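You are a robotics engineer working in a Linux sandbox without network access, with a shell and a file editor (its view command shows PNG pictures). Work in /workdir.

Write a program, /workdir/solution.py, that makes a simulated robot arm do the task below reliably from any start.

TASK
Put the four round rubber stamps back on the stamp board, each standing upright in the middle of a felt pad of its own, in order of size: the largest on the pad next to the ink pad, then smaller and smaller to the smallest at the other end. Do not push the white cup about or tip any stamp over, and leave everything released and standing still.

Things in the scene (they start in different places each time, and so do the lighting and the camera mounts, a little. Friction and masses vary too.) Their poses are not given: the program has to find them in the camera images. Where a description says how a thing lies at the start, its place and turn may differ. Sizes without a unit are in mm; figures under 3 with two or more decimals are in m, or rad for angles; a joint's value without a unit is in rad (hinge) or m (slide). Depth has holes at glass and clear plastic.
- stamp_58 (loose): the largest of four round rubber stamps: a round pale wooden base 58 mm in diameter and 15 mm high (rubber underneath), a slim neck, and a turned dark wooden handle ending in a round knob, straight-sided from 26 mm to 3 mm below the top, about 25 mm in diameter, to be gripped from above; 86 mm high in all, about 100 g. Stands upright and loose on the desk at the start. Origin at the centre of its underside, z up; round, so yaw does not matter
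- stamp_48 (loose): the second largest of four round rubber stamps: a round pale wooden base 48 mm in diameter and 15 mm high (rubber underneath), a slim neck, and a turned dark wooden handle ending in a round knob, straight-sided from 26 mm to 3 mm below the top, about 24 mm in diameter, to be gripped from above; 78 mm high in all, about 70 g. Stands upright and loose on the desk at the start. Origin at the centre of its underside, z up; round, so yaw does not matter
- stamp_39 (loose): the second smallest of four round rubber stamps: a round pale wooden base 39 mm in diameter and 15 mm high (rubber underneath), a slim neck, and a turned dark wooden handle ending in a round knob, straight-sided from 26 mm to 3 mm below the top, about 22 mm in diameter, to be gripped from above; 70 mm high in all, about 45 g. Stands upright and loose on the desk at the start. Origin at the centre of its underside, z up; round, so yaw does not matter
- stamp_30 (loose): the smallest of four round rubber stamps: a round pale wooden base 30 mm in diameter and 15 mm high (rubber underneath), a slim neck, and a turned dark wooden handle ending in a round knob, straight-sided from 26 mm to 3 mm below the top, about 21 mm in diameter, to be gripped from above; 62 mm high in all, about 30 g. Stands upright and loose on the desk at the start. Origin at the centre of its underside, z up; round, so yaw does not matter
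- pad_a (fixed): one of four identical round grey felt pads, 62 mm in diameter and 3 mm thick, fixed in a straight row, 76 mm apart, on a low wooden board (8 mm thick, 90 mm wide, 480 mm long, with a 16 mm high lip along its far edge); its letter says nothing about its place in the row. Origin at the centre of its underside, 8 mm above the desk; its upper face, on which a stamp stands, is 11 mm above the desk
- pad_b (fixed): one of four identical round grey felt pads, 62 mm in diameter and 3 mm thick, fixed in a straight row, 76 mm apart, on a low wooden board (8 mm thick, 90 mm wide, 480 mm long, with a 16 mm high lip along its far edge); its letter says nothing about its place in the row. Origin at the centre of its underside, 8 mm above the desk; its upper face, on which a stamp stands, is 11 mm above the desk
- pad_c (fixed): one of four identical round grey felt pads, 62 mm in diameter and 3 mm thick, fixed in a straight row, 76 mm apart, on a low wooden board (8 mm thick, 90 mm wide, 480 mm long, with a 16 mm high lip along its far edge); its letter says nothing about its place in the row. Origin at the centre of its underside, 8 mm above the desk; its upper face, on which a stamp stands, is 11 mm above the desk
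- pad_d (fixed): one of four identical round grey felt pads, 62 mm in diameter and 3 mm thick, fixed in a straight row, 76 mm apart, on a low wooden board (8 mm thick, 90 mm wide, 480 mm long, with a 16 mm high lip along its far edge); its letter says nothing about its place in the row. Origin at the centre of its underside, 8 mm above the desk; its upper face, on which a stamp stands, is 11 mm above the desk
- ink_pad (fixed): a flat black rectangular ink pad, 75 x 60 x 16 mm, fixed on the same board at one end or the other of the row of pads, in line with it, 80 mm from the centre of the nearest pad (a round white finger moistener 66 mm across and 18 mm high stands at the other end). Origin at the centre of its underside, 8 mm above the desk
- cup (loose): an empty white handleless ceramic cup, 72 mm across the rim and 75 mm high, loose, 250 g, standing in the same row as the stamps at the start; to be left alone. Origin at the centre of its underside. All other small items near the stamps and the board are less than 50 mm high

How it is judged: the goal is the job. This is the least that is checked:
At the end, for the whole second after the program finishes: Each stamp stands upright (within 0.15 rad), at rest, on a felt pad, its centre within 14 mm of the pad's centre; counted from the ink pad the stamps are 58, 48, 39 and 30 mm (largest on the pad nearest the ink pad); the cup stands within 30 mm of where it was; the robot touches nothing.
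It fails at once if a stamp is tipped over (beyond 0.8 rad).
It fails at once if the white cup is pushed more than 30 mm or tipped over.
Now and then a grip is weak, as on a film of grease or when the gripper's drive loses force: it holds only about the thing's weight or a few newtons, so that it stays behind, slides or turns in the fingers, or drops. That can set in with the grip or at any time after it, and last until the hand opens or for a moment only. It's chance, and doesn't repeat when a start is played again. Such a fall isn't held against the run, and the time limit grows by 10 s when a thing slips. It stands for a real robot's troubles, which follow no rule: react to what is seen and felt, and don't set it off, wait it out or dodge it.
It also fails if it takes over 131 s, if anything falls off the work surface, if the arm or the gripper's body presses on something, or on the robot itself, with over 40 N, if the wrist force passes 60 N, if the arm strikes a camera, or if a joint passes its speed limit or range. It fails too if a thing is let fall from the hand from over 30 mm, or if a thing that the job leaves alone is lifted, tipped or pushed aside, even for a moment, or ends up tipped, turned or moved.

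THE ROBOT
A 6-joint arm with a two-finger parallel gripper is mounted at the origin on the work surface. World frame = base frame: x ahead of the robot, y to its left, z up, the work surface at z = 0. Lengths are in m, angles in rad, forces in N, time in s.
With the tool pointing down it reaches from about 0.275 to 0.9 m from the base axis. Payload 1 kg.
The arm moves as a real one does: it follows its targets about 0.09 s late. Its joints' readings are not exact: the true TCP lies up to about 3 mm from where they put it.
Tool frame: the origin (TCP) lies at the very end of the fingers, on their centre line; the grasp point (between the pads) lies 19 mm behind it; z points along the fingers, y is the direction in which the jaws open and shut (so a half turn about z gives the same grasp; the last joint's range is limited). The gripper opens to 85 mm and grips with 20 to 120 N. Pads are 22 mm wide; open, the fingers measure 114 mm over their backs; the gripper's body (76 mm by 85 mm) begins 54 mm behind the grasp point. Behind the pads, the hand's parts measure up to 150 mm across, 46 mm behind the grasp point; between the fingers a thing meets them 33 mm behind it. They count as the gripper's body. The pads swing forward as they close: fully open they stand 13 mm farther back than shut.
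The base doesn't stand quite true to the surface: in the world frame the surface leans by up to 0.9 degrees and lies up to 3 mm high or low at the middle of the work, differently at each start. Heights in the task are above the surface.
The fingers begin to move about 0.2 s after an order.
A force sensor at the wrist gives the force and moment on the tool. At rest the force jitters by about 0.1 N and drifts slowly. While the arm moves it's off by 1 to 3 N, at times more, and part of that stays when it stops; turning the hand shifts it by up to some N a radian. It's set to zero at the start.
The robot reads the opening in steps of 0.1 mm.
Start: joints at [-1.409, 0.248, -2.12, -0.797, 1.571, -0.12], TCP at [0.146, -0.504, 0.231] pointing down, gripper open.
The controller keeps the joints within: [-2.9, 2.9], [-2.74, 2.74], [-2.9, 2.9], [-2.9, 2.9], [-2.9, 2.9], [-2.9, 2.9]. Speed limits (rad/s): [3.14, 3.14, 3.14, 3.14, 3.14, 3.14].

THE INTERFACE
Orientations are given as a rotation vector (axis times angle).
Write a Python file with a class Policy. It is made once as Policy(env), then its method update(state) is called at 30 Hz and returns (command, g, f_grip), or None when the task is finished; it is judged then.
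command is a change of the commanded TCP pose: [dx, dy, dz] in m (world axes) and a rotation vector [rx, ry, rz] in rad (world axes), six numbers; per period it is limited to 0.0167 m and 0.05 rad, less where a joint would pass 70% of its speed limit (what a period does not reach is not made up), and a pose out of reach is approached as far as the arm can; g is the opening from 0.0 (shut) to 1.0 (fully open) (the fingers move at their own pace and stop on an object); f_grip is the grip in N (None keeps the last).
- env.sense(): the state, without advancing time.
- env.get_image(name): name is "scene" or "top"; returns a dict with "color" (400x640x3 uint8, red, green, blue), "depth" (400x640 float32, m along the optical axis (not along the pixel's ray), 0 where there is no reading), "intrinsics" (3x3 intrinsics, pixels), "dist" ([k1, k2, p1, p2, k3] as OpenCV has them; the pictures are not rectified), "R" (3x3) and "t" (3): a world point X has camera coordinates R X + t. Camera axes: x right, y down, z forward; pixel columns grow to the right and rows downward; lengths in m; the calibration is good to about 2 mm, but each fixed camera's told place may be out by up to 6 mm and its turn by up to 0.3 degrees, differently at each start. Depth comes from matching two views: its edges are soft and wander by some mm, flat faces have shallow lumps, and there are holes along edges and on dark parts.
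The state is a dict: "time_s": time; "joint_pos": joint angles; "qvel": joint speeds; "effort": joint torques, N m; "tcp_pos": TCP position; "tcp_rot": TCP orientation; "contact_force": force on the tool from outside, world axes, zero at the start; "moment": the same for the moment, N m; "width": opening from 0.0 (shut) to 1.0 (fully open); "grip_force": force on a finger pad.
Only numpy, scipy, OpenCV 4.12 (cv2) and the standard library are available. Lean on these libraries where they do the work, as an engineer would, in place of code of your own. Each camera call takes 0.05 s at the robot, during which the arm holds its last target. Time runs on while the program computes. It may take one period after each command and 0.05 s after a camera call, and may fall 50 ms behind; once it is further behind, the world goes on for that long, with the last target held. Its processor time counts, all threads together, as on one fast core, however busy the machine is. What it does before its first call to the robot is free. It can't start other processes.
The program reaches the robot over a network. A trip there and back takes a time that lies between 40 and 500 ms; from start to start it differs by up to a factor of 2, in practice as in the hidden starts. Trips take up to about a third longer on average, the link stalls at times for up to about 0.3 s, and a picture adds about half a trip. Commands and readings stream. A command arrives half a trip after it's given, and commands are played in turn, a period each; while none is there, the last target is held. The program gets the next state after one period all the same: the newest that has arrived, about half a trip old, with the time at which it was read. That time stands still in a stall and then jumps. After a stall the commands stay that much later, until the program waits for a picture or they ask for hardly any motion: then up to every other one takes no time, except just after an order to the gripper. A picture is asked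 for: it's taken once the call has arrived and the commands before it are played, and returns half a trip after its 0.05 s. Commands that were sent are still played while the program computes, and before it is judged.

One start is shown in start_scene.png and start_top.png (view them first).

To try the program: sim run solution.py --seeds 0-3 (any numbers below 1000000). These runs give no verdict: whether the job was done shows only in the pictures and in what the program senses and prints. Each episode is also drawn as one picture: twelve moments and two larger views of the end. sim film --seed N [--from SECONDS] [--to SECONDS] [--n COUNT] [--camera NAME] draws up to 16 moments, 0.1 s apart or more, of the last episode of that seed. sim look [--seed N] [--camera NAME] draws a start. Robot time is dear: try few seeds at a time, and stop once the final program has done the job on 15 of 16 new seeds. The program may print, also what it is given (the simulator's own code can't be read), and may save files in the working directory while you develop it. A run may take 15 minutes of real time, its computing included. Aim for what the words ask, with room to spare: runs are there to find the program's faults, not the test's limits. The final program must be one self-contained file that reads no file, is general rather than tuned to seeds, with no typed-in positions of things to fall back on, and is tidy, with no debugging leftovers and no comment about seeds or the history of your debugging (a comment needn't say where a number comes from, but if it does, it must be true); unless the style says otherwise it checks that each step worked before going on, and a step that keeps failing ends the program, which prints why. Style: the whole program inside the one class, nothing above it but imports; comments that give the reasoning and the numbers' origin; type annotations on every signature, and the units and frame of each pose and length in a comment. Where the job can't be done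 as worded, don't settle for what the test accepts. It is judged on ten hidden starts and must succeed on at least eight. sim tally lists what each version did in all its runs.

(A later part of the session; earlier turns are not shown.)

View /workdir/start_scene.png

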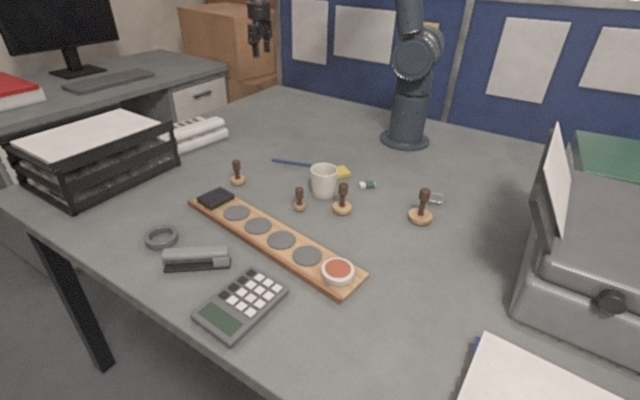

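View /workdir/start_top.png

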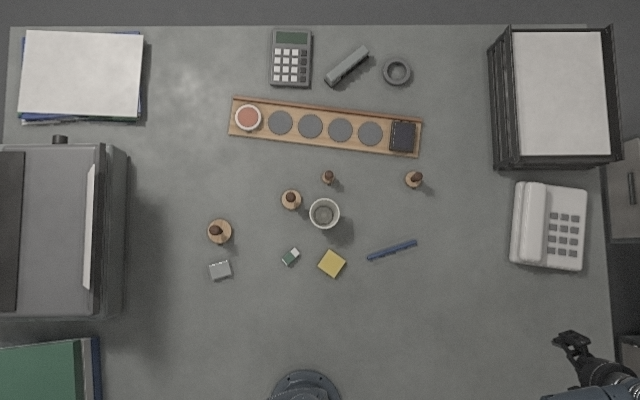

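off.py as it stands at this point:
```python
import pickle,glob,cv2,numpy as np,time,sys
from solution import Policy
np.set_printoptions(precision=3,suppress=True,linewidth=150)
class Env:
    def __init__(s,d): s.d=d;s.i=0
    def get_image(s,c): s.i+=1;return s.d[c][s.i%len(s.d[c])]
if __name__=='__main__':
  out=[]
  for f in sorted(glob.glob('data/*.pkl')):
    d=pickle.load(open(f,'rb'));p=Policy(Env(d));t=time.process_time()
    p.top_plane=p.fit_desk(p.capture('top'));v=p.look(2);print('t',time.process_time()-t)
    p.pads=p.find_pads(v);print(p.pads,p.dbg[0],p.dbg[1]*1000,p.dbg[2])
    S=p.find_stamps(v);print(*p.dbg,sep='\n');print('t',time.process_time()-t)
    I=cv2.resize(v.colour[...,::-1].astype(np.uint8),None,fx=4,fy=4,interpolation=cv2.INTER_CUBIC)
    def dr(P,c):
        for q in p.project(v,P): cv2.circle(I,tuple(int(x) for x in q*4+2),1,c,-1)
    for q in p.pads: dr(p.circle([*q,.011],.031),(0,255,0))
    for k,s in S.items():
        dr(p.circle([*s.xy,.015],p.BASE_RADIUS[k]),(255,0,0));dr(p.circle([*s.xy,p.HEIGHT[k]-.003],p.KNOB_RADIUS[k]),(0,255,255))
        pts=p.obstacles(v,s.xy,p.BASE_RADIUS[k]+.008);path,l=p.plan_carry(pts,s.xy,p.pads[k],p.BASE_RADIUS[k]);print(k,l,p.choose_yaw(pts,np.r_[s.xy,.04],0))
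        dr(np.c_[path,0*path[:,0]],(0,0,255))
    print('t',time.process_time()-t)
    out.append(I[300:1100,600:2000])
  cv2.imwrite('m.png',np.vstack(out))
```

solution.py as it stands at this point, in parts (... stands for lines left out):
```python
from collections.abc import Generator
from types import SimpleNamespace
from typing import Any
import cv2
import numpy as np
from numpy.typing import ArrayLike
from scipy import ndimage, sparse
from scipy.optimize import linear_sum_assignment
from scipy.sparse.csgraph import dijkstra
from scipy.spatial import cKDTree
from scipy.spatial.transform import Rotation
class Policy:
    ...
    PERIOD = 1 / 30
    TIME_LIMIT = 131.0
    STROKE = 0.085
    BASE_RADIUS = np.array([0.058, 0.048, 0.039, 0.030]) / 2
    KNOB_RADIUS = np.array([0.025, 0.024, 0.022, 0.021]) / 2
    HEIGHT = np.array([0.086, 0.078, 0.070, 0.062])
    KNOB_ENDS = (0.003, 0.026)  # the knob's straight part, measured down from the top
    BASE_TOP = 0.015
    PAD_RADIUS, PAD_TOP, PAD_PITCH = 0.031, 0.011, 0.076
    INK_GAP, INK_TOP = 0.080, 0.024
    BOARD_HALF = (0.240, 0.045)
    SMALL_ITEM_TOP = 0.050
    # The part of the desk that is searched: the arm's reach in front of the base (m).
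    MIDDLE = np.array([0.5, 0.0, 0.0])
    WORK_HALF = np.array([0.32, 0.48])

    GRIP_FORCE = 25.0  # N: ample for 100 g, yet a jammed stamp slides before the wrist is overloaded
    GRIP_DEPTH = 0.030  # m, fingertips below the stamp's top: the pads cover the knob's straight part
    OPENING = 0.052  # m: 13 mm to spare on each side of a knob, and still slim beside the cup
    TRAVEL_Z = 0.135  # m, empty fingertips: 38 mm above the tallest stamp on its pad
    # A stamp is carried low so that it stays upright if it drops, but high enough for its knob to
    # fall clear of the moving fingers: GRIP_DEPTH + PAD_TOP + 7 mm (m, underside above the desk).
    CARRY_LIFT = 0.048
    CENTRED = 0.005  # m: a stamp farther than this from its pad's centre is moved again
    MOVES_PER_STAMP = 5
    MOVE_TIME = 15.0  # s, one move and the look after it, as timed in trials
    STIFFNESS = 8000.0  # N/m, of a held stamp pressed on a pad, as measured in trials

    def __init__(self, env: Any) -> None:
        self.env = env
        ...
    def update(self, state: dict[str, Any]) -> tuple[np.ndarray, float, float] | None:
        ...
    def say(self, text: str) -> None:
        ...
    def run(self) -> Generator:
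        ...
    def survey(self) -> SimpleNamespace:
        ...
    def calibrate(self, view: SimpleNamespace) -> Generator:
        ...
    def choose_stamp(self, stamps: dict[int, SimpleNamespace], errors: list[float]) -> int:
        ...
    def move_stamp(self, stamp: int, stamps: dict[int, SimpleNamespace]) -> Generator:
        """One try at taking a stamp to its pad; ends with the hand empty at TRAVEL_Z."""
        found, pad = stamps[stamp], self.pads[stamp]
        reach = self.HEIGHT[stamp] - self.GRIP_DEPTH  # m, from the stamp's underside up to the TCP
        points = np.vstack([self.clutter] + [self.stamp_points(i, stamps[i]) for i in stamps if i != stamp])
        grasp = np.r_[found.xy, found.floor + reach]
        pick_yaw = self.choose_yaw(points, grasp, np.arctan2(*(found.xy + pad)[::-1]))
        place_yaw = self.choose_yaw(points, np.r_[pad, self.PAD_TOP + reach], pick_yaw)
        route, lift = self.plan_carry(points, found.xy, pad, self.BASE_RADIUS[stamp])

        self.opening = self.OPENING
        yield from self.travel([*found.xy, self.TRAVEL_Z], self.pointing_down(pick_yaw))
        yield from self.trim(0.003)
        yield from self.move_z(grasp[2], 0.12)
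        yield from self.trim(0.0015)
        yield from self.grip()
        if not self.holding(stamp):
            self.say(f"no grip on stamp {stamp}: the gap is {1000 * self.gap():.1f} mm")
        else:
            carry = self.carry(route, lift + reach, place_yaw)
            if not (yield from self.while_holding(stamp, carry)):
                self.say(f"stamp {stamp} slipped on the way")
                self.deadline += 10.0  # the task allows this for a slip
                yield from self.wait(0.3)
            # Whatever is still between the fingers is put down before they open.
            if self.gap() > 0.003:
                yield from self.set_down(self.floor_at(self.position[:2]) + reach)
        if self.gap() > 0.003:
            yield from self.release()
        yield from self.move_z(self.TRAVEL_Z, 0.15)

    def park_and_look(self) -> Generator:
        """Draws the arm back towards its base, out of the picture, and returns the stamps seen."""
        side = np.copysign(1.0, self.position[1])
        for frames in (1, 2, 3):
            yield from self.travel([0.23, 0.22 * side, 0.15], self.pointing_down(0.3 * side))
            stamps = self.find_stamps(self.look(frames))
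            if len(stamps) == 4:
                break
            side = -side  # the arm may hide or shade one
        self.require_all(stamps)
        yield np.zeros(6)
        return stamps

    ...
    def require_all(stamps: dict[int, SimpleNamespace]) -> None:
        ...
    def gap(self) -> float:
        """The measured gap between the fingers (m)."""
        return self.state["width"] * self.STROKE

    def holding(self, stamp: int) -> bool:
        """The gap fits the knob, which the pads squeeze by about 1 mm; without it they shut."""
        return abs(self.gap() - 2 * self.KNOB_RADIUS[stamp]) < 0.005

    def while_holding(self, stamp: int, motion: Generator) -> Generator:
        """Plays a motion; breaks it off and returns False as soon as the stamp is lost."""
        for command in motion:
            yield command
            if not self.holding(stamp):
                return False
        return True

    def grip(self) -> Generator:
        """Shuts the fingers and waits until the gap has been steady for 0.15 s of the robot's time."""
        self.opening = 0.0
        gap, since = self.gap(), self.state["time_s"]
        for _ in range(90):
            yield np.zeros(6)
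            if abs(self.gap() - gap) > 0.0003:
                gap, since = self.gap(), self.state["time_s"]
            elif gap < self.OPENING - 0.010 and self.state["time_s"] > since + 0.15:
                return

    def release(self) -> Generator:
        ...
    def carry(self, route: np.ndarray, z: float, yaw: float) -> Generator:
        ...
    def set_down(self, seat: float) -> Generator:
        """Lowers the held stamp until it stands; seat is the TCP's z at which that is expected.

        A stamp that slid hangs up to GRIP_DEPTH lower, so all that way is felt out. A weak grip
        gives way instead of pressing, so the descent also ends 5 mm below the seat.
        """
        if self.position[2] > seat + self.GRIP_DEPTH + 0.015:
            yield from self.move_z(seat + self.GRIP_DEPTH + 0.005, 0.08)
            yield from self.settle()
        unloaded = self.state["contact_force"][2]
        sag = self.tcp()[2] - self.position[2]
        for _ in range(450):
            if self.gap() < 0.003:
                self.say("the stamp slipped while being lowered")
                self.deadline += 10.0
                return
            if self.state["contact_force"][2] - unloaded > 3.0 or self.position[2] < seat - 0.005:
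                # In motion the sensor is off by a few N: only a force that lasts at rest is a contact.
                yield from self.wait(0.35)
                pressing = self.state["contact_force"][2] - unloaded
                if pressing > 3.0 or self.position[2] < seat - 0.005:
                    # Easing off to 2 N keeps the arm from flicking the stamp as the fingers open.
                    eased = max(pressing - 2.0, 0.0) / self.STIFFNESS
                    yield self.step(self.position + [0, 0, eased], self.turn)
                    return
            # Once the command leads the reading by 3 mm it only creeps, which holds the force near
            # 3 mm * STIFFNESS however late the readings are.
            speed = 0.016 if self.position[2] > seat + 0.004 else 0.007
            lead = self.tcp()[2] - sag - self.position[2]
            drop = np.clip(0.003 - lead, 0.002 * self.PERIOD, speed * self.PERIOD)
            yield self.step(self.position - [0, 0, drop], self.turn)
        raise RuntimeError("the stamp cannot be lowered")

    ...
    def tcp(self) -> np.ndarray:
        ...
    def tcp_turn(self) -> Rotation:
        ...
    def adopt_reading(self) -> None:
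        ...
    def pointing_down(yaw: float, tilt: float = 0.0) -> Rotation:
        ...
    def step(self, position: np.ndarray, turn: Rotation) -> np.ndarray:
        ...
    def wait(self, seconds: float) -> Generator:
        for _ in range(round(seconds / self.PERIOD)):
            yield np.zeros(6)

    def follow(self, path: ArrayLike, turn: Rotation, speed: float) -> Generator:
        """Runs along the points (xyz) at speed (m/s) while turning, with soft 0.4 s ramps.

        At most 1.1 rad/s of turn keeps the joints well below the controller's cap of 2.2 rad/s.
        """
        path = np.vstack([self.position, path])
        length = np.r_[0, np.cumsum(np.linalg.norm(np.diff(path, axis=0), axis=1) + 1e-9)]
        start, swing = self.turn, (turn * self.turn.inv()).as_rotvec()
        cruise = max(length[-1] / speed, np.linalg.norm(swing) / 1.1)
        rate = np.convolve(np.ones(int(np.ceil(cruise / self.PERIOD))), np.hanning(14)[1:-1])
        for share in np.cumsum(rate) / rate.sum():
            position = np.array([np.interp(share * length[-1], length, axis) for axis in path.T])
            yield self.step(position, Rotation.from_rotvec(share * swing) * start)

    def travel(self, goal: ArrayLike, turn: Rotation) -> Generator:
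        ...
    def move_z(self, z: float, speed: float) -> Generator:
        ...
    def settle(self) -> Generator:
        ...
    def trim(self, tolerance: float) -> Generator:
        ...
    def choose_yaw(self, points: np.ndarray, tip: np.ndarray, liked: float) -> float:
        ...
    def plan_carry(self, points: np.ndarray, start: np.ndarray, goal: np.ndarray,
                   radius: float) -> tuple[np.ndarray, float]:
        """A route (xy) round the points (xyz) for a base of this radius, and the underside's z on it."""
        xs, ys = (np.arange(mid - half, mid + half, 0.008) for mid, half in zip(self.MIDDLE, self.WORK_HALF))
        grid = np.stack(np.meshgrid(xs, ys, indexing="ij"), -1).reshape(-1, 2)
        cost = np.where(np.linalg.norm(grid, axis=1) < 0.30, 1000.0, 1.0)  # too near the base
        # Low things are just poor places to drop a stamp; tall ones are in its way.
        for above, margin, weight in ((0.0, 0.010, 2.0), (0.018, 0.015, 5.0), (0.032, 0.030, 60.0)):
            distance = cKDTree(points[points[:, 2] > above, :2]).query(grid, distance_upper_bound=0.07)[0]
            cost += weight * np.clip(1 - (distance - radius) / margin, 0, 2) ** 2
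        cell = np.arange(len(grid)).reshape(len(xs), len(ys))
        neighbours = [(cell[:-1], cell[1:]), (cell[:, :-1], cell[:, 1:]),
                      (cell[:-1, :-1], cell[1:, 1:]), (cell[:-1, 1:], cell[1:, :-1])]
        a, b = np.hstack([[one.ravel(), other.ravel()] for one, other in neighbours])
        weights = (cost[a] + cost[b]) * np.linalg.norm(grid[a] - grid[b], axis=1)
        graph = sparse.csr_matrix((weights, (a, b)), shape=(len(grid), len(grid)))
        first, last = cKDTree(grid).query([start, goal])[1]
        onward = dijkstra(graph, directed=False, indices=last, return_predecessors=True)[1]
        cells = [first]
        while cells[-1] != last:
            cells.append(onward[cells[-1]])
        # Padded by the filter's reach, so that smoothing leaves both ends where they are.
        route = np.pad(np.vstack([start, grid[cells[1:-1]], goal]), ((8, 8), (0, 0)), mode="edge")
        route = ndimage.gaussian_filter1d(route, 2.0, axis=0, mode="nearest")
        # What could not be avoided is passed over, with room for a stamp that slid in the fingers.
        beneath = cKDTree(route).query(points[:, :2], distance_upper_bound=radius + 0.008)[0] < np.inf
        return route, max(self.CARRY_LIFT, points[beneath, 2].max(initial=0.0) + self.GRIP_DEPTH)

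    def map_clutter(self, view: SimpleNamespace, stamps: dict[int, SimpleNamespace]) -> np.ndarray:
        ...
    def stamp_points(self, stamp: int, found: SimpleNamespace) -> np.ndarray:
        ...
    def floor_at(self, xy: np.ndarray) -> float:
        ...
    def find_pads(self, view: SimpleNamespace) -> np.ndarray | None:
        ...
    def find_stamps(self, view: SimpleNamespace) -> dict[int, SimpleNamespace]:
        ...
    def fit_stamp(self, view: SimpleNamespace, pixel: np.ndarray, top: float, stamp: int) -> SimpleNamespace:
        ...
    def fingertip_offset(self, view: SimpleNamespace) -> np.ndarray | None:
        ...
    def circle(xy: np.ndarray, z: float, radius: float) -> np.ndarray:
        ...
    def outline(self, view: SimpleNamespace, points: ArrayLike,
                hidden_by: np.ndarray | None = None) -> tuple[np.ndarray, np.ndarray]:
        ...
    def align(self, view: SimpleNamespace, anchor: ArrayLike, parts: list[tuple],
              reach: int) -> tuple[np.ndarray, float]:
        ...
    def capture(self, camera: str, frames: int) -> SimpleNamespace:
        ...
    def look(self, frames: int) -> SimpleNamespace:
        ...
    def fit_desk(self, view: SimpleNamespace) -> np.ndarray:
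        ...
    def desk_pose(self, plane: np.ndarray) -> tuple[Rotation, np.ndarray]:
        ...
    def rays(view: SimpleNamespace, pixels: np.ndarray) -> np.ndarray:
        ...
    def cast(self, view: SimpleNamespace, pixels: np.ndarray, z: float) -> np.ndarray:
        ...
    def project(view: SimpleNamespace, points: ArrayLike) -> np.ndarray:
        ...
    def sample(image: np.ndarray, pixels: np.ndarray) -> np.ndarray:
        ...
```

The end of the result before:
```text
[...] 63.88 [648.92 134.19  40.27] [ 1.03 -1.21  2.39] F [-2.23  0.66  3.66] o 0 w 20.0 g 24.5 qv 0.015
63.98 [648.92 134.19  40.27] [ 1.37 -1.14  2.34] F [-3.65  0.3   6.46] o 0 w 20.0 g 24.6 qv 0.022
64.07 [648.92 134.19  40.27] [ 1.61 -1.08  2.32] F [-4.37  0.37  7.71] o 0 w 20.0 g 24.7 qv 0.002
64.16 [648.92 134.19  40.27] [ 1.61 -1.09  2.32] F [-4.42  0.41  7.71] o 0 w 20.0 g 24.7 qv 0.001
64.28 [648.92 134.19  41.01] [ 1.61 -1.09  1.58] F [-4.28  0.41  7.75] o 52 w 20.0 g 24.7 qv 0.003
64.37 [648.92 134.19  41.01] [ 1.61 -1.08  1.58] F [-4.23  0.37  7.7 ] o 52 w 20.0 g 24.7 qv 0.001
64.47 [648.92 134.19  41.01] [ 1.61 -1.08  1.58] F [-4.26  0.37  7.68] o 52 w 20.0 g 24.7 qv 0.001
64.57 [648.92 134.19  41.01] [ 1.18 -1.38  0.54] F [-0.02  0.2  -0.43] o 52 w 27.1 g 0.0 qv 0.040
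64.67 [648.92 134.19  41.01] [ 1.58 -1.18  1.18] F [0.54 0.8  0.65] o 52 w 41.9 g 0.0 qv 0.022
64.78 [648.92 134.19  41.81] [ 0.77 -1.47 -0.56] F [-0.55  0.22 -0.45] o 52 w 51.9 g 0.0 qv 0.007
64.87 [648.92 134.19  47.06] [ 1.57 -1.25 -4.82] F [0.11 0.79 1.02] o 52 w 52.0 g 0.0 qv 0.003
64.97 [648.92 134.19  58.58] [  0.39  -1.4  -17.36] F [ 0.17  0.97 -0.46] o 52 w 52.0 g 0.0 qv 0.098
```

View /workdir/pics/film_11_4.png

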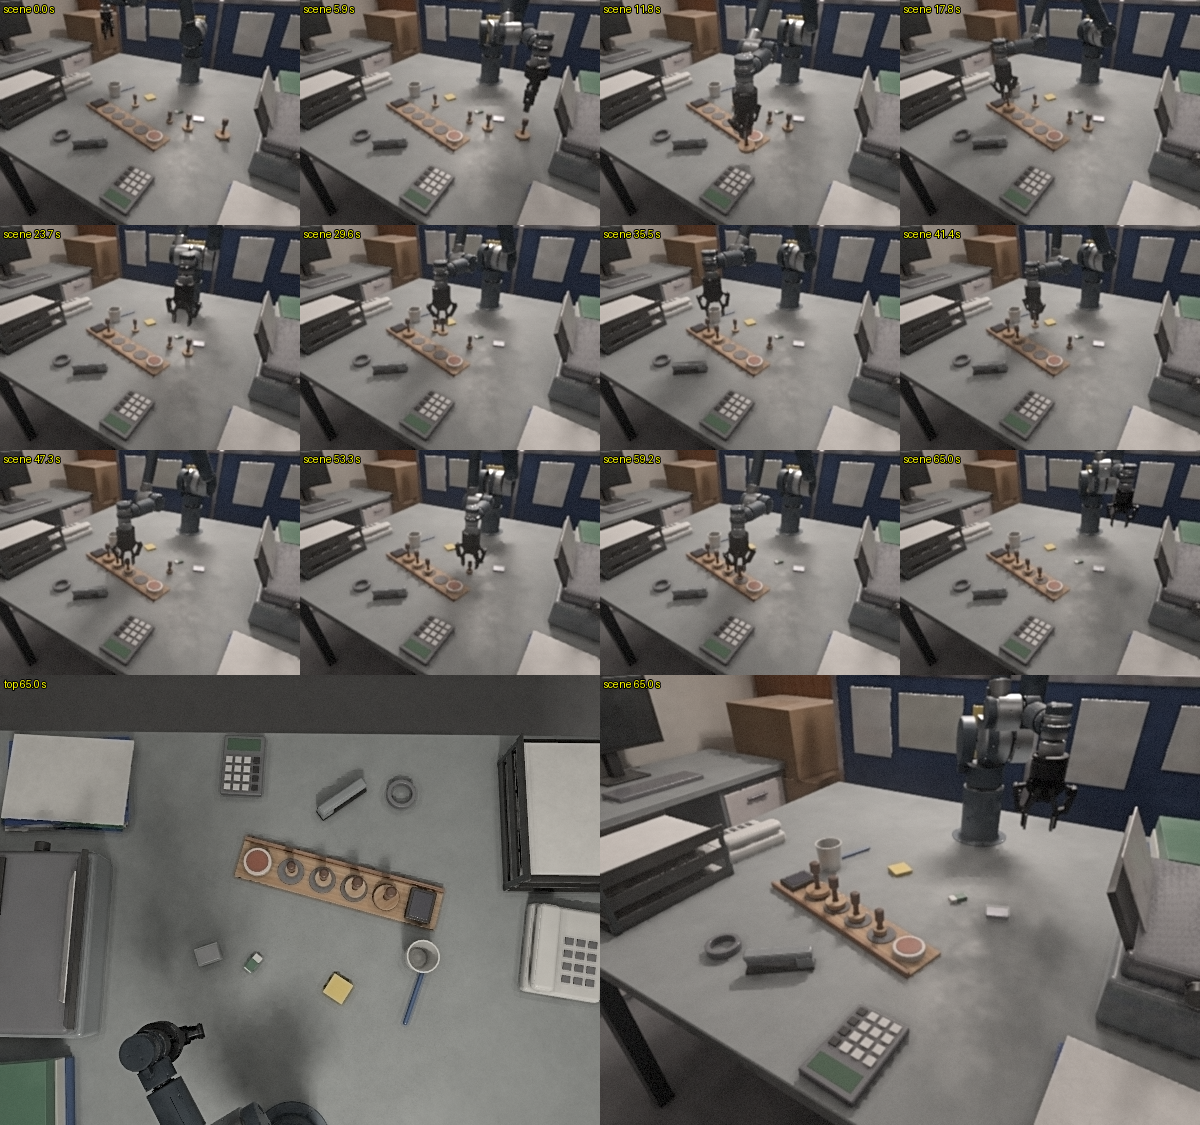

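```bash
cd /workdir; cat > a4.py <<'E'
import pickle,glob,numpy as np,cv2,sys
from solution import Policy
from off import Env
from scipy.spatial.transform import Rotation
np.set_printoptions(precision=1,suppress=True,linewidth=160)
out=[]
for f in sys.argv[1:]:
    L=pickle.load(open(f,'rb'));print(f)
    p=Policy(Env({'top':[L['img'][2][2]]}));p.__dict__.update(L['vars']);v=p.look(1);S0=p.find_stamps(v)
    p.env=Env({'top':[L['img'][-1][2]]});v1=p.look(1);S1=p.find_stamps(v1)
    st=L['st'];k=0
    for a,b in zip(st[150:],st[151:]):
        s=b[0];yaw=Rotation.from_rotvec(s['tcp_rot']).as_matrix();yaw=np.arctan2(yaw[1,0],yaw[0,0]);M=np.array([[np.cos(yaw),np.sin(yaw)],[-np.sin(yaw),np.cos(yaw)]])
        if a[2]>0 and b[2]==0:
            k=min(S0,key=lambda i:np.linalg.norm(S0[i].xy-b[3][:2]));print(k,'pick yaw %.2f'%yaw,'tcp-stamp (pad dir, jaw dir)',M@(b[3][:2]-S0[k].xy)*1000,end=' | ')
        if a[2]==0 and b[2]>0 and k in S1: print('place yaw %.2f'%yaw,'tcp-pad',M@(b[3][:2]-p.pads[k])*1000,'stamp-tcp',M@(S1[k].xy-b[3][:2])*1000)
    i=np.argmin([s[0]['joint_pos'][2] for s in st]);print('min j3 %.2f'%st[i][0]['joint_pos'][2],st[i][0]['time_s'],st[i][3]*1000)
    I=cv2.resize(v.colour[...,::-1].astype(np.uint8),None,fx=2,fy=2)
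    for r,l in L['snap']:
        cv2.polylines(I,[np.int32(p.project(v,np.c_[r,0*r[:,0]])*2)],False,(0,0,255) if l<.055 else (255,0,0))
    out.append(I[100:600,240:1040])
while len(out)%2: out.append(out[0]*0)
cv2.imwrite('m.png',np.vstack([np.hstack(out[i:i+2]) for i in range(0,len(out),2)]))
E
python3 a4.py logs/159*
```

View /workdir/m.png

```text
logs/15949_6558.pkl
0 pick yaw 0.06 tcp-stamp (pad dir, jaw dir) [ 0.6 -0.2] | place yaw 0.13 tcp-pad [1.  0.3] stamp-tcp [-2.7 -0.2]
1 pick yaw 0.14 tcp-stamp (pad dir, jaw dir) [0.6 0.5] | place yaw -0.91 tcp-pad [0.4 0.5] stamp-tcp [-3.8  0.7]
2 pick yaw -0.43 tcp-stamp (pad dir, jaw dir) [0.3 0.6] | place yaw -0.90 tcp-pad [0.8 0.6] stamp-tcp [-2.  -0.3]
3 pick yaw -0.02 tcp-stamp (pad dir, jaw dir) [0.  0.4] | place yaw -0.87 tcp-pad [0.6 0.5] stamp-tcp [-2.7  0.5]
min j3 -2.87 23.5417 [322.1  37.3  97.6]
logs/15950_6562.pkl
0 pick yaw 1.52 tcp-stamp (pad dir, jaw dir) [ 1.1 -1. ] | place yaw 1.21 tcp-pad [-0.1 -0.4] stamp-tcp [0.4 3.3]
1 pick yaw 0.10 tcp-stamp (pad dir, jaw dir) [-0.2  0.1] | place yaw 0.82 tcp-pad [ 0.7 -0.2] stamp-tcp [-1.6 -0.2]
2 pick yaw -0.13 tcp-stamp (pad dir, jaw dir) [1.4 0.3] | place yaw 0.82 tcp-pad [ 0.7 -0.1] stamp-tcp [-1.7 -2. ]
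3 pick yaw 0.07 tcp-stamp (pad dir, jaw dir) [1. 1.] | place yaw 0.82 tcp-pad [0.6 0.2] stamp-tcp [-2.8 -2.3]
min j3 -2.77 22.25 [ 230.5 -220.2  151.6]
logs/15955_6561.pkl
0 pick yaw 0.06 tcp-stamp (pad dir, jaw dir) [ 0.9 -0.7] | place yaw 0.04 tcp-pad [ 1.7 -1.2] stamp-tcp [-3.4 -0.3]
1 pick yaw 0.19 tcp-stamp (pad dir, jaw dir) [-1.2  0.4] | place yaw 1.24 tcp-pad [ 1.1 -1.2] stamp-tcp [-1.2  1.1]
2 pick yaw -0.97 tcp-stamp (pad dir, jaw dir) [-0.2  0.6] | place yaw -0.97 tcp-pad [0.8 0.7] stamp-tcp [ 0.1 -0.4]
3 pick yaw -0.11 tcp-stamp (pad dir, jaw dir) [0.5 0.3] | place yaw -0.94 tcp-pad [1.2 1. ] stamp-tcp [-5.2 -1.8]
min j3 -2.81 19.2417 [231.1 219.2 150.9]
logs/15966_6559.pkl
0 pick yaw 0.04 tcp-stamp (pad dir, jaw dir) [0.4 0.4] | place yaw -0.01 tcp-pad [ 0.5 -1.7] stamp-tcp [-2.9  0.4]
1 pick yaw -0.22 tcp-stamp (pad dir, jaw dir) [-0.7  0.8] | place yaw -1.07 tcp-pad [0.1 1. ] stamp-tcp [-0.4 -0. ]
2 pick yaw 0.23 tcp-stamp (pad dir, jaw dir) [0.4 0.2] | place yaw 1.14 tcp-pad [ 1.1 -0.9] stamp-tcp [-2.9 -0.3]
3 pick yaw 0.09 tcp-stamp (pad dir, jaw dir) [1.1 0.2] | place yaw 1.12 tcp-pad [-0.3 -1.9] stamp-tcp [-2.7 -1.7]
min j3 -2.78 67.5417 [232.5 219.4 152.7]
```

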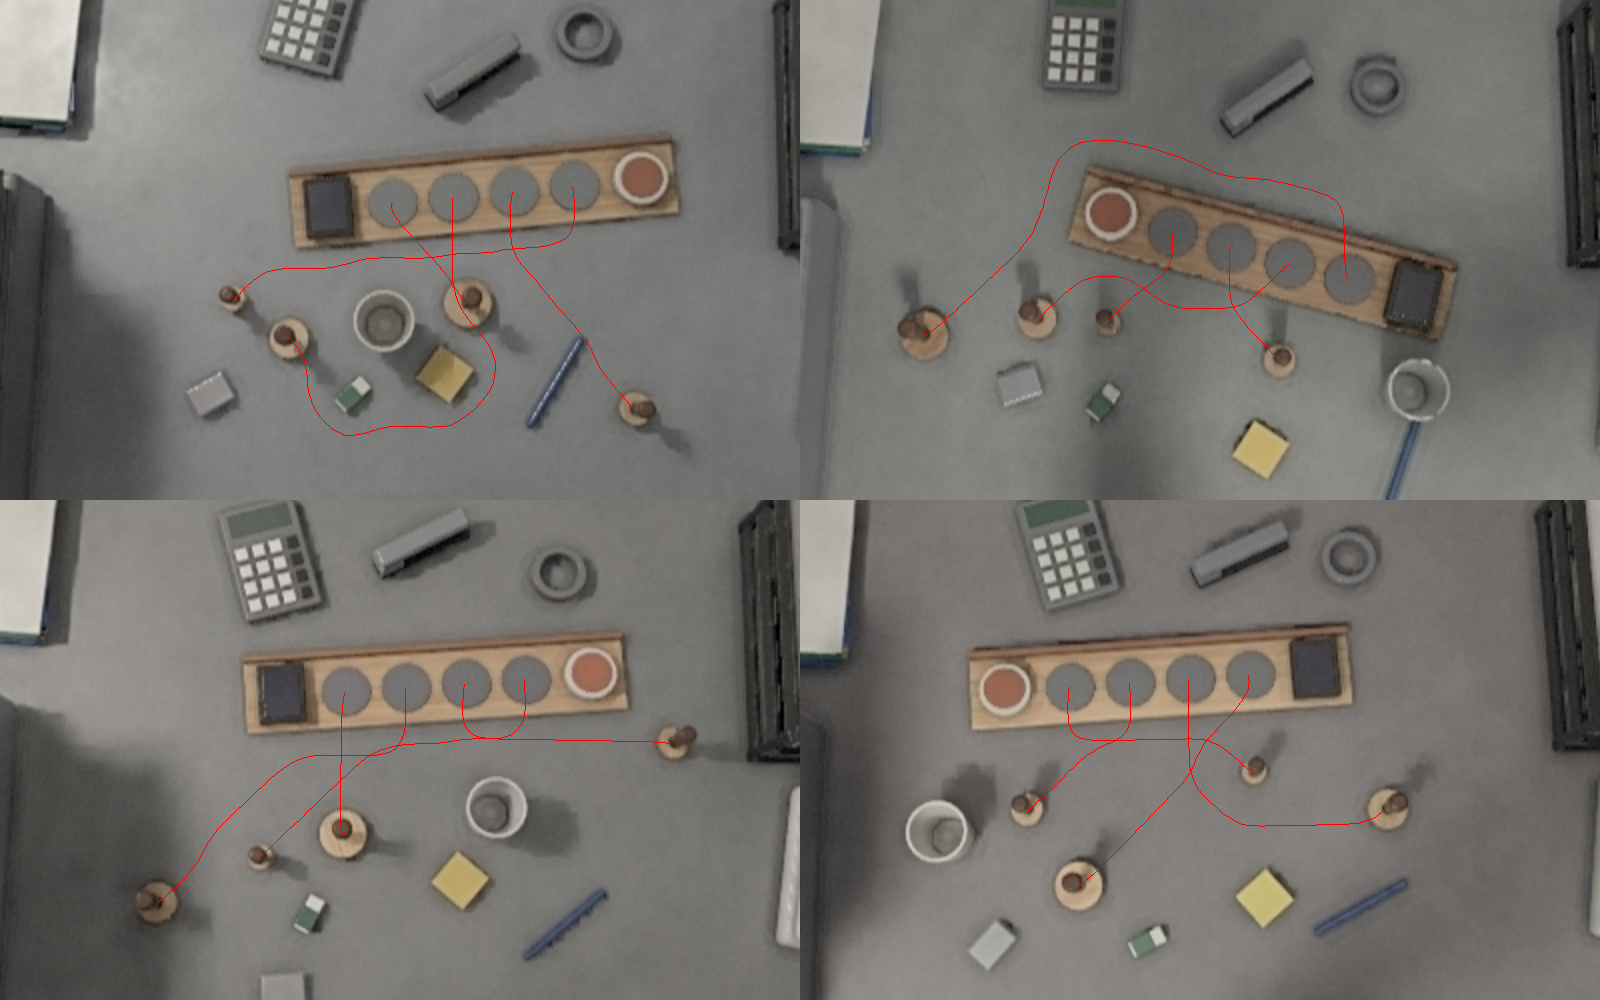

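```bash
cd /workdir; python3 - <<'E'
s=open('solution.py').read()
def R(a,b):
    global s
    assert s.count(a)==1,a
    s=s.replace(a,b)
R('''        cost = np.where(np.linalg.norm(grid, axis=1) < 0.30, 1000.0, 1.0)  # too near the base
        # Low things are just poor places to drop a stamp; tall ones are in its way.
        for above, margin, weight in ((0.0, 0.010, 2.0), (0.018, 0.015, 5.0), (0.032, 0.030, 60.0)):
            distance = cKDTree(points[points[:, 2] > above, :2]).query(grid, distance_upper_bound=0.07)[0]
            cost += weight * np.clip(1 - (distance - radius) / margin, 0, 2) ** 2
''','''        # This low, the elbow nears its limit within 0.36 m of the base.
        cost = np.where(np.linalg.norm(grid, axis=1) < 0.36, 50.0, 1.0)
        # Low things are just poor places to drop a stamp; tall ones are in its way.
        for above, margin, weight in ((0.0, 0.010, 2.0), (0.020, 0.015, 4.0), (0.035, 0.030, 100.0)):
            distance = cKDTree(points[points[:, 2] > above, :2]).query(grid, distance_upper_bound=0.07)[0]
            cost += weight * np.clip(1 - (distance - radius) / margin, 0, 1.2) ** 3
''')
R('''        At most 1.1 rad/s of turn keeps the joints well below the controller's cap of 2.2 rad/s.
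''','''        Yawing at 1.1 rad/s keeps the joints below the controller's cap of 2.2 rad/s. Tilting
        swings the wrist round the TCP and drives them about twice as fast, so it is slower.
''')
R("np.linalg.norm(swing) / 1.1)","np.linalg.norm(swing / [0.5, 0.5, 1.1]))")
R("[0.23, 0.22 * side, 0.15]","[0.23, 0.24 * side, 0.17]")
R("CENTRED = 0.005","CENTRED = 0.006")
R('''        if not self.holding(stamp):
            self.say(f"no grip on stamp {stamp}: the gap is {1000 * self.gap():.1f} mm")
        else:
            carry = self.carry(route, lift + reach, place_yaw)
            if not (yield from self.while_holding(stamp, carry)):
                self.say(f"stamp {stamp} slipped on the way")
                self.deadline += 10.0  # the task allows this for a slip
                yield from self.wait(0.3)
            # Whatever is still between the fingers is put down before they open.
            if self.gap() > 0.003:
                yield from self.set_down(self.floor_at(self.position[:2]) + reach)
        if self.gap() > 0.003:
            yield from self.release()
''','''        if self.holding(stamp):
            yield from self.watch_grip(stamp, self.carry(route, lift + reach, place_yaw), cKDTree(points[:, :2]))
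            # Whatever is still between the fingers is put down before they open.
            if self.gap() > self.EMPTY_GAP:
                yield from self.set_down(self.floor_at(self.position[:2]) + reach)
        else:
            self.say(f"no grip on stamp {stamp}: the gap is {1000 * self.gap():.1f} mm")
        # Empty fingers stay shut while they rise, as a dropped stamp may stand right beside them.
        if self.gap() > self.EMPTY_GAP:
            yield from self.release()
''')
a=s.index("    def while_holding");b=s.index("    def grip(self)")
s=s[:a]+'''    def watch_grip(self, stamp: int, motion: Generator, obstacles: cKDTree) -> Generator:
        """Plays a motion, but stops if the stamp is lost, or if the grip weakens over bare desk.

        Over the board or another of the obstacles (xy) there is no good place to put a stamp down,
        so there a weak grip carries on.
        """
        for command in motion:
            yield command
            force = self.state["grip_force"]
            if not self.holding(stamp):
                self.note_slip()
                break
            if (force < 0.7 * self.GRIP_FORCE
                    and obstacles.query(self.position[:2])[0] > self.BASE_RADIUS[stamp] + 0.012):
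                self.say(f"the grip fell to {force:.0f} N: putting the stamp down to grip it afresh")
                break
        else:
            return
        yield from self.settle()

    def note_slip(self) -> None:
        self.say("the stamp slipped out of the fingers")
        self.deadline += 10.0  # s, allowed by the task for each slip

'''+s[b:]
R('''            if self.gap() < 0.003:
                self.say("the stamp slipped while being lowered")
                self.deadline += 10.0
''','''            if self.gap() < self.EMPTY_GAP:
                self.note_slip()
''')
R("    TRAVEL_Z =","    EMPTY_GAP = 0.003  # m: thinner than any part of a stamp\n    TRAVEL_Z =")
R("# Easing off to 2 N keeps the arm from flicking the stamp as the fingers open.","# Taking back the overshoot leaves less for the arm to spring when the fingers open.")
open('solution.py','w').write(s)
E
cat > inj.py <<'E'
_Q=Policy
class Policy(_Q):
    done=()
    def plan_carry(self,points,start,goal,radius):
        if round(radius*2000) in (48,30) and radius not in self.done:
            self.done+=(radius,)
            a=(self.pads[0]-self.pads[3])/.228;n=np.array([-a[1],a[0]]);n*=-np.sign(n[0])
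            goal=goal+n*(.045+(.009 if radius>.02 else .012))
            self.fa=self.floor_at; print('      MISPLACE')
        return super().plan_carry(points,start,goal,radius)
E
cat solution.py tail.py inj.py > dbg_inj.py; cat solution.py tail.py > dbg.py; time sim run dbg_inj.py --seeds 5-6
```

```text
seed 5: ran (125.12 s, 1.62 s of it while the program computed)
  peaks (forces smoothed over 0.04 s; joint_speed as a share of its limit): {'wrist_N': 24.11, 'joint_speed': 0.42}
  printed:
          {0: '0.48/0', 1: '0.78/0', 2: '0.75/0', 3: '0.72/0'} []
      4.0 s: the camera sees the fingers [-1.9 -2.1] mm from their reading
      4.0 s: distance from the pads' centres, largest stamp first (mm): 377.4, 256.5, 226.0, 216.2
          release z 67.8 F [-3.495  1.433  8.536] grip 26.3
          {0: '0.71/11', 1: '0.77/0', 2: '0.76/0', 3: '0.71/0'} [[-2.2, 3.0]]
     20.7 s: distance from the pads' centres, largest stamp first (mm): 3.7, 256.8, 226.3, 216.2
          MISPLACE
          release z 56.9 F [-13.953  -0.103  19.571] grip 29.3
          {0: '0.71/11', 1: '0.41/0', 2: '0.76/0', 3: '0.70/0'} [[-2.2, 3.0]]
     34.7 s: distance from the pads' centres, largest stamp first (mm): 3.7, 68.7, 226.2, 216.3
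          release z 57.9 F [-3.569 -0.642  7.398] grip 25.0
          {0: '0.74/11', 1: '0.77/11', 2: '0.76/0', 3: '0.72/0'} [[-2.1, 3.1], [4.6, -13.1]]
     49.7 s: distance from the pads' centres, largest stamp first (mm): 3.8, 13.9, 226.3, 216.2
          release z 59.3 F [-6.517 -0.018  9.565] grip 25.6
          {0: '0.72/11', 1: '0.82/11', 2: '0.75/0', 3: '0.73/0'} [[-2.1, 3.0], [0.4, -0.1]]
     63.9 s: distance from the pads' centres, largest stamp first (mm): 3.7, 0.4, 226.2, 216.0
          release z 51.4 F [-7.15  -0.673 10.94 ] grip 26.7
          {0: '0.73/11', 1: '0.82/11', 2: '0.78/11', 3: '0.73/0'} [[-1.9, 2.9], [0.2, -0.3], [-0.7, -1.9]]
     79.7 s: distance from the pads' centres, largest stamp first (mm): 3.5, 0.4, 2.0, 216.3
          MISPLACE
          release z 31.3 F [-7.793 -1.372 12.82 ] grip 26.9
          {0: '0.72/11', 1: '0.83/11', 2: '0.78/11', 3: '0.22/0'} [[-1.9, 2.9], [0.3, -0.4], [-0.4, -1.9]]
     96.0 s: distance from the pads' centres, largest stamp first (mm): 3.5, 0.5, 1.9, 69.2
          release z 42.3 F [-3.908 -1.107  6.88 ] grip 24.1
          {0: '0.72/11', 1: '0.83/11', 2: '0.79/11', 3: '0.80/11'} [[-2.2, 3.0], [0.4, -0.4], [-0.7, -2.0], [11.7, -8.9]]
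    110.6 s: distance from the pads' centres, largest stamp first (mm): 3.7, 0.6, 2.1, 14.7
          release z 42.6 F [-5.269 -0.632  7.954] grip 25.7
          {0: '0.72/11', 1: '0.81/11', 2: '0.78/11', 3: '0.81/11'} [[-2.1, 2.9], [0.1, -0.3], [-0.6, -1.9], [2.1, 0.3]]
    123.7 s: distance from the pads' centres, largest stamp first (mm): 3.6, 0.3, 2.0, 2.1
    123.7 s: done
    /workdir/logs/16303_10316.pkl
seed 6: ran (120.17 s, 1.62 s of it while the program computed)
  peaks (forces smoothed over 0.04 s; joint_speed as a share of its limit): {'wrist_N': 15.39, 'joint_speed': 0.44}
  printed:
          {0: '0.61/0', 1: '0.70/0', 2: '0.64/0', 3: '0.52/0'} []
      3.8 s: the camera sees the fingers [-3.  -2.2] mm from their reading
      3.8 s: distance from the pads' centres, largest stamp first (mm): 281.4, 197.7, 438.9, 266.4
          release z 66.8 F [-5.801  0.343  9.64 ] grip 25.5
          {0: '0.65/11', 1: '0.74/0', 2: '0.66/0', 3: '0.43/0'} [[-1.7, -1.0]]
     20.9 s: distance from the pads' centres, largest stamp first (mm): 1.9, 197.8, 438.9, 266.3
          MISPLACE
          release z 55.7 F [-8.224  0.647 13.26 ] grip 26.3
          {0: '0.67/11', 1: '0.37/0', 2: '0.65/0', 3: '0.47/0'} [[-1.7, -0.9]]
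     33.8 s: distance from the pads' centres, largest stamp first (mm): 1.9, 69.1, 438.8, 266.4
          release z 57.8 F [-5.763  0.691 10.222] grip 24.5
          {0: '0.67/11', 1: '0.56/11', 2: '0.63/0', 3: '0.48/0'} [[-1.5, -0.9], [6.6, 12.6]]
     48.7 s: distance from the pads' centres, largest stamp first (mm): 1.7, 14.3, 438.9, 266.2
          release z 59.5 F [-5.302  0.422  7.965] grip 26.1
          {0: '0.66/11', 1: '0.72/11', 2: '0.64/0', 3: '0.46/0'} [[-1.5, -0.8], [0.4, 0.6]]
     64.5 s: distance from the pads' centres, largest stamp first (mm): 1.8, 0.7, 438.9, 266.6
     69.9 s: the grip fell to 5 N: putting the stamp down to grip it afresh
          release z 41.8 F [-5.962 -2.221 12.471] grip 28.3
          {0: '0.65/11', 1: '0.71/11', 2: '0.62/0', 3: '0.40/0'} [[-1.5, -0.9], [0.8, 0.5]]
     76.3 s: distance from the pads' centres, largest stamp first (mm): 1.7, 1.0, 439.0, 266.3
          release z 50.2 F [-4.503  1.104  7.71 ] grip 26.4
          {0: '0.65/11', 1: '0.70/11', 2: '0.62/11', 3: '0.45/0'} [[-1.8, -0.7], [0.6, 0.4], [1.4, 2.1]]
     93.2 s: distance from the pads' centres, largest stamp first (mm): 1.9, 0.7, 2.5, 266.2
          MISPLACE
     97.6 s: the grip fell to 9 N: putting the stamp down to grip it afresh
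          release z 32.0 F [-4.976  1.029 11.495] grip 26.9
          {0: '0.69/11', 1: '0.73/11', 2: '0.62/11', 3: '0.49/0'} [[-1.7, -0.8], [0.4, 0.7], [1.3, 2.1]]
    101.6 s: distance from the pads' centres, largest stamp first (mm): 1.9, 0.8, 2.5, 267.5
          release z 42.6 F [-4.442  1.222  7.531] grip 26.1
          {0: '0.64/11', 1: '0.72/11', 2: '0.63/11', 3: '0.56/11'} [[-1.5, -0.7], [0.6, 0.6], [1.3, 2.3], [1.2, 1.5]]
    118.7 s: distance from the pads' centres, largest stamp first (mm): 1.7, 0.9, 2.6, 1.9
    118.7 s: done
    /workdir/logs/16280_10317.pkl
seed 5 drawn, picture: /workdir/pics/film_13_5.png
seed 6 drawn, picture: /workdir/pics/film_13_6.png
2 run

real	3m32.798s
user	0m0.046s
sys	0m0.009s
```

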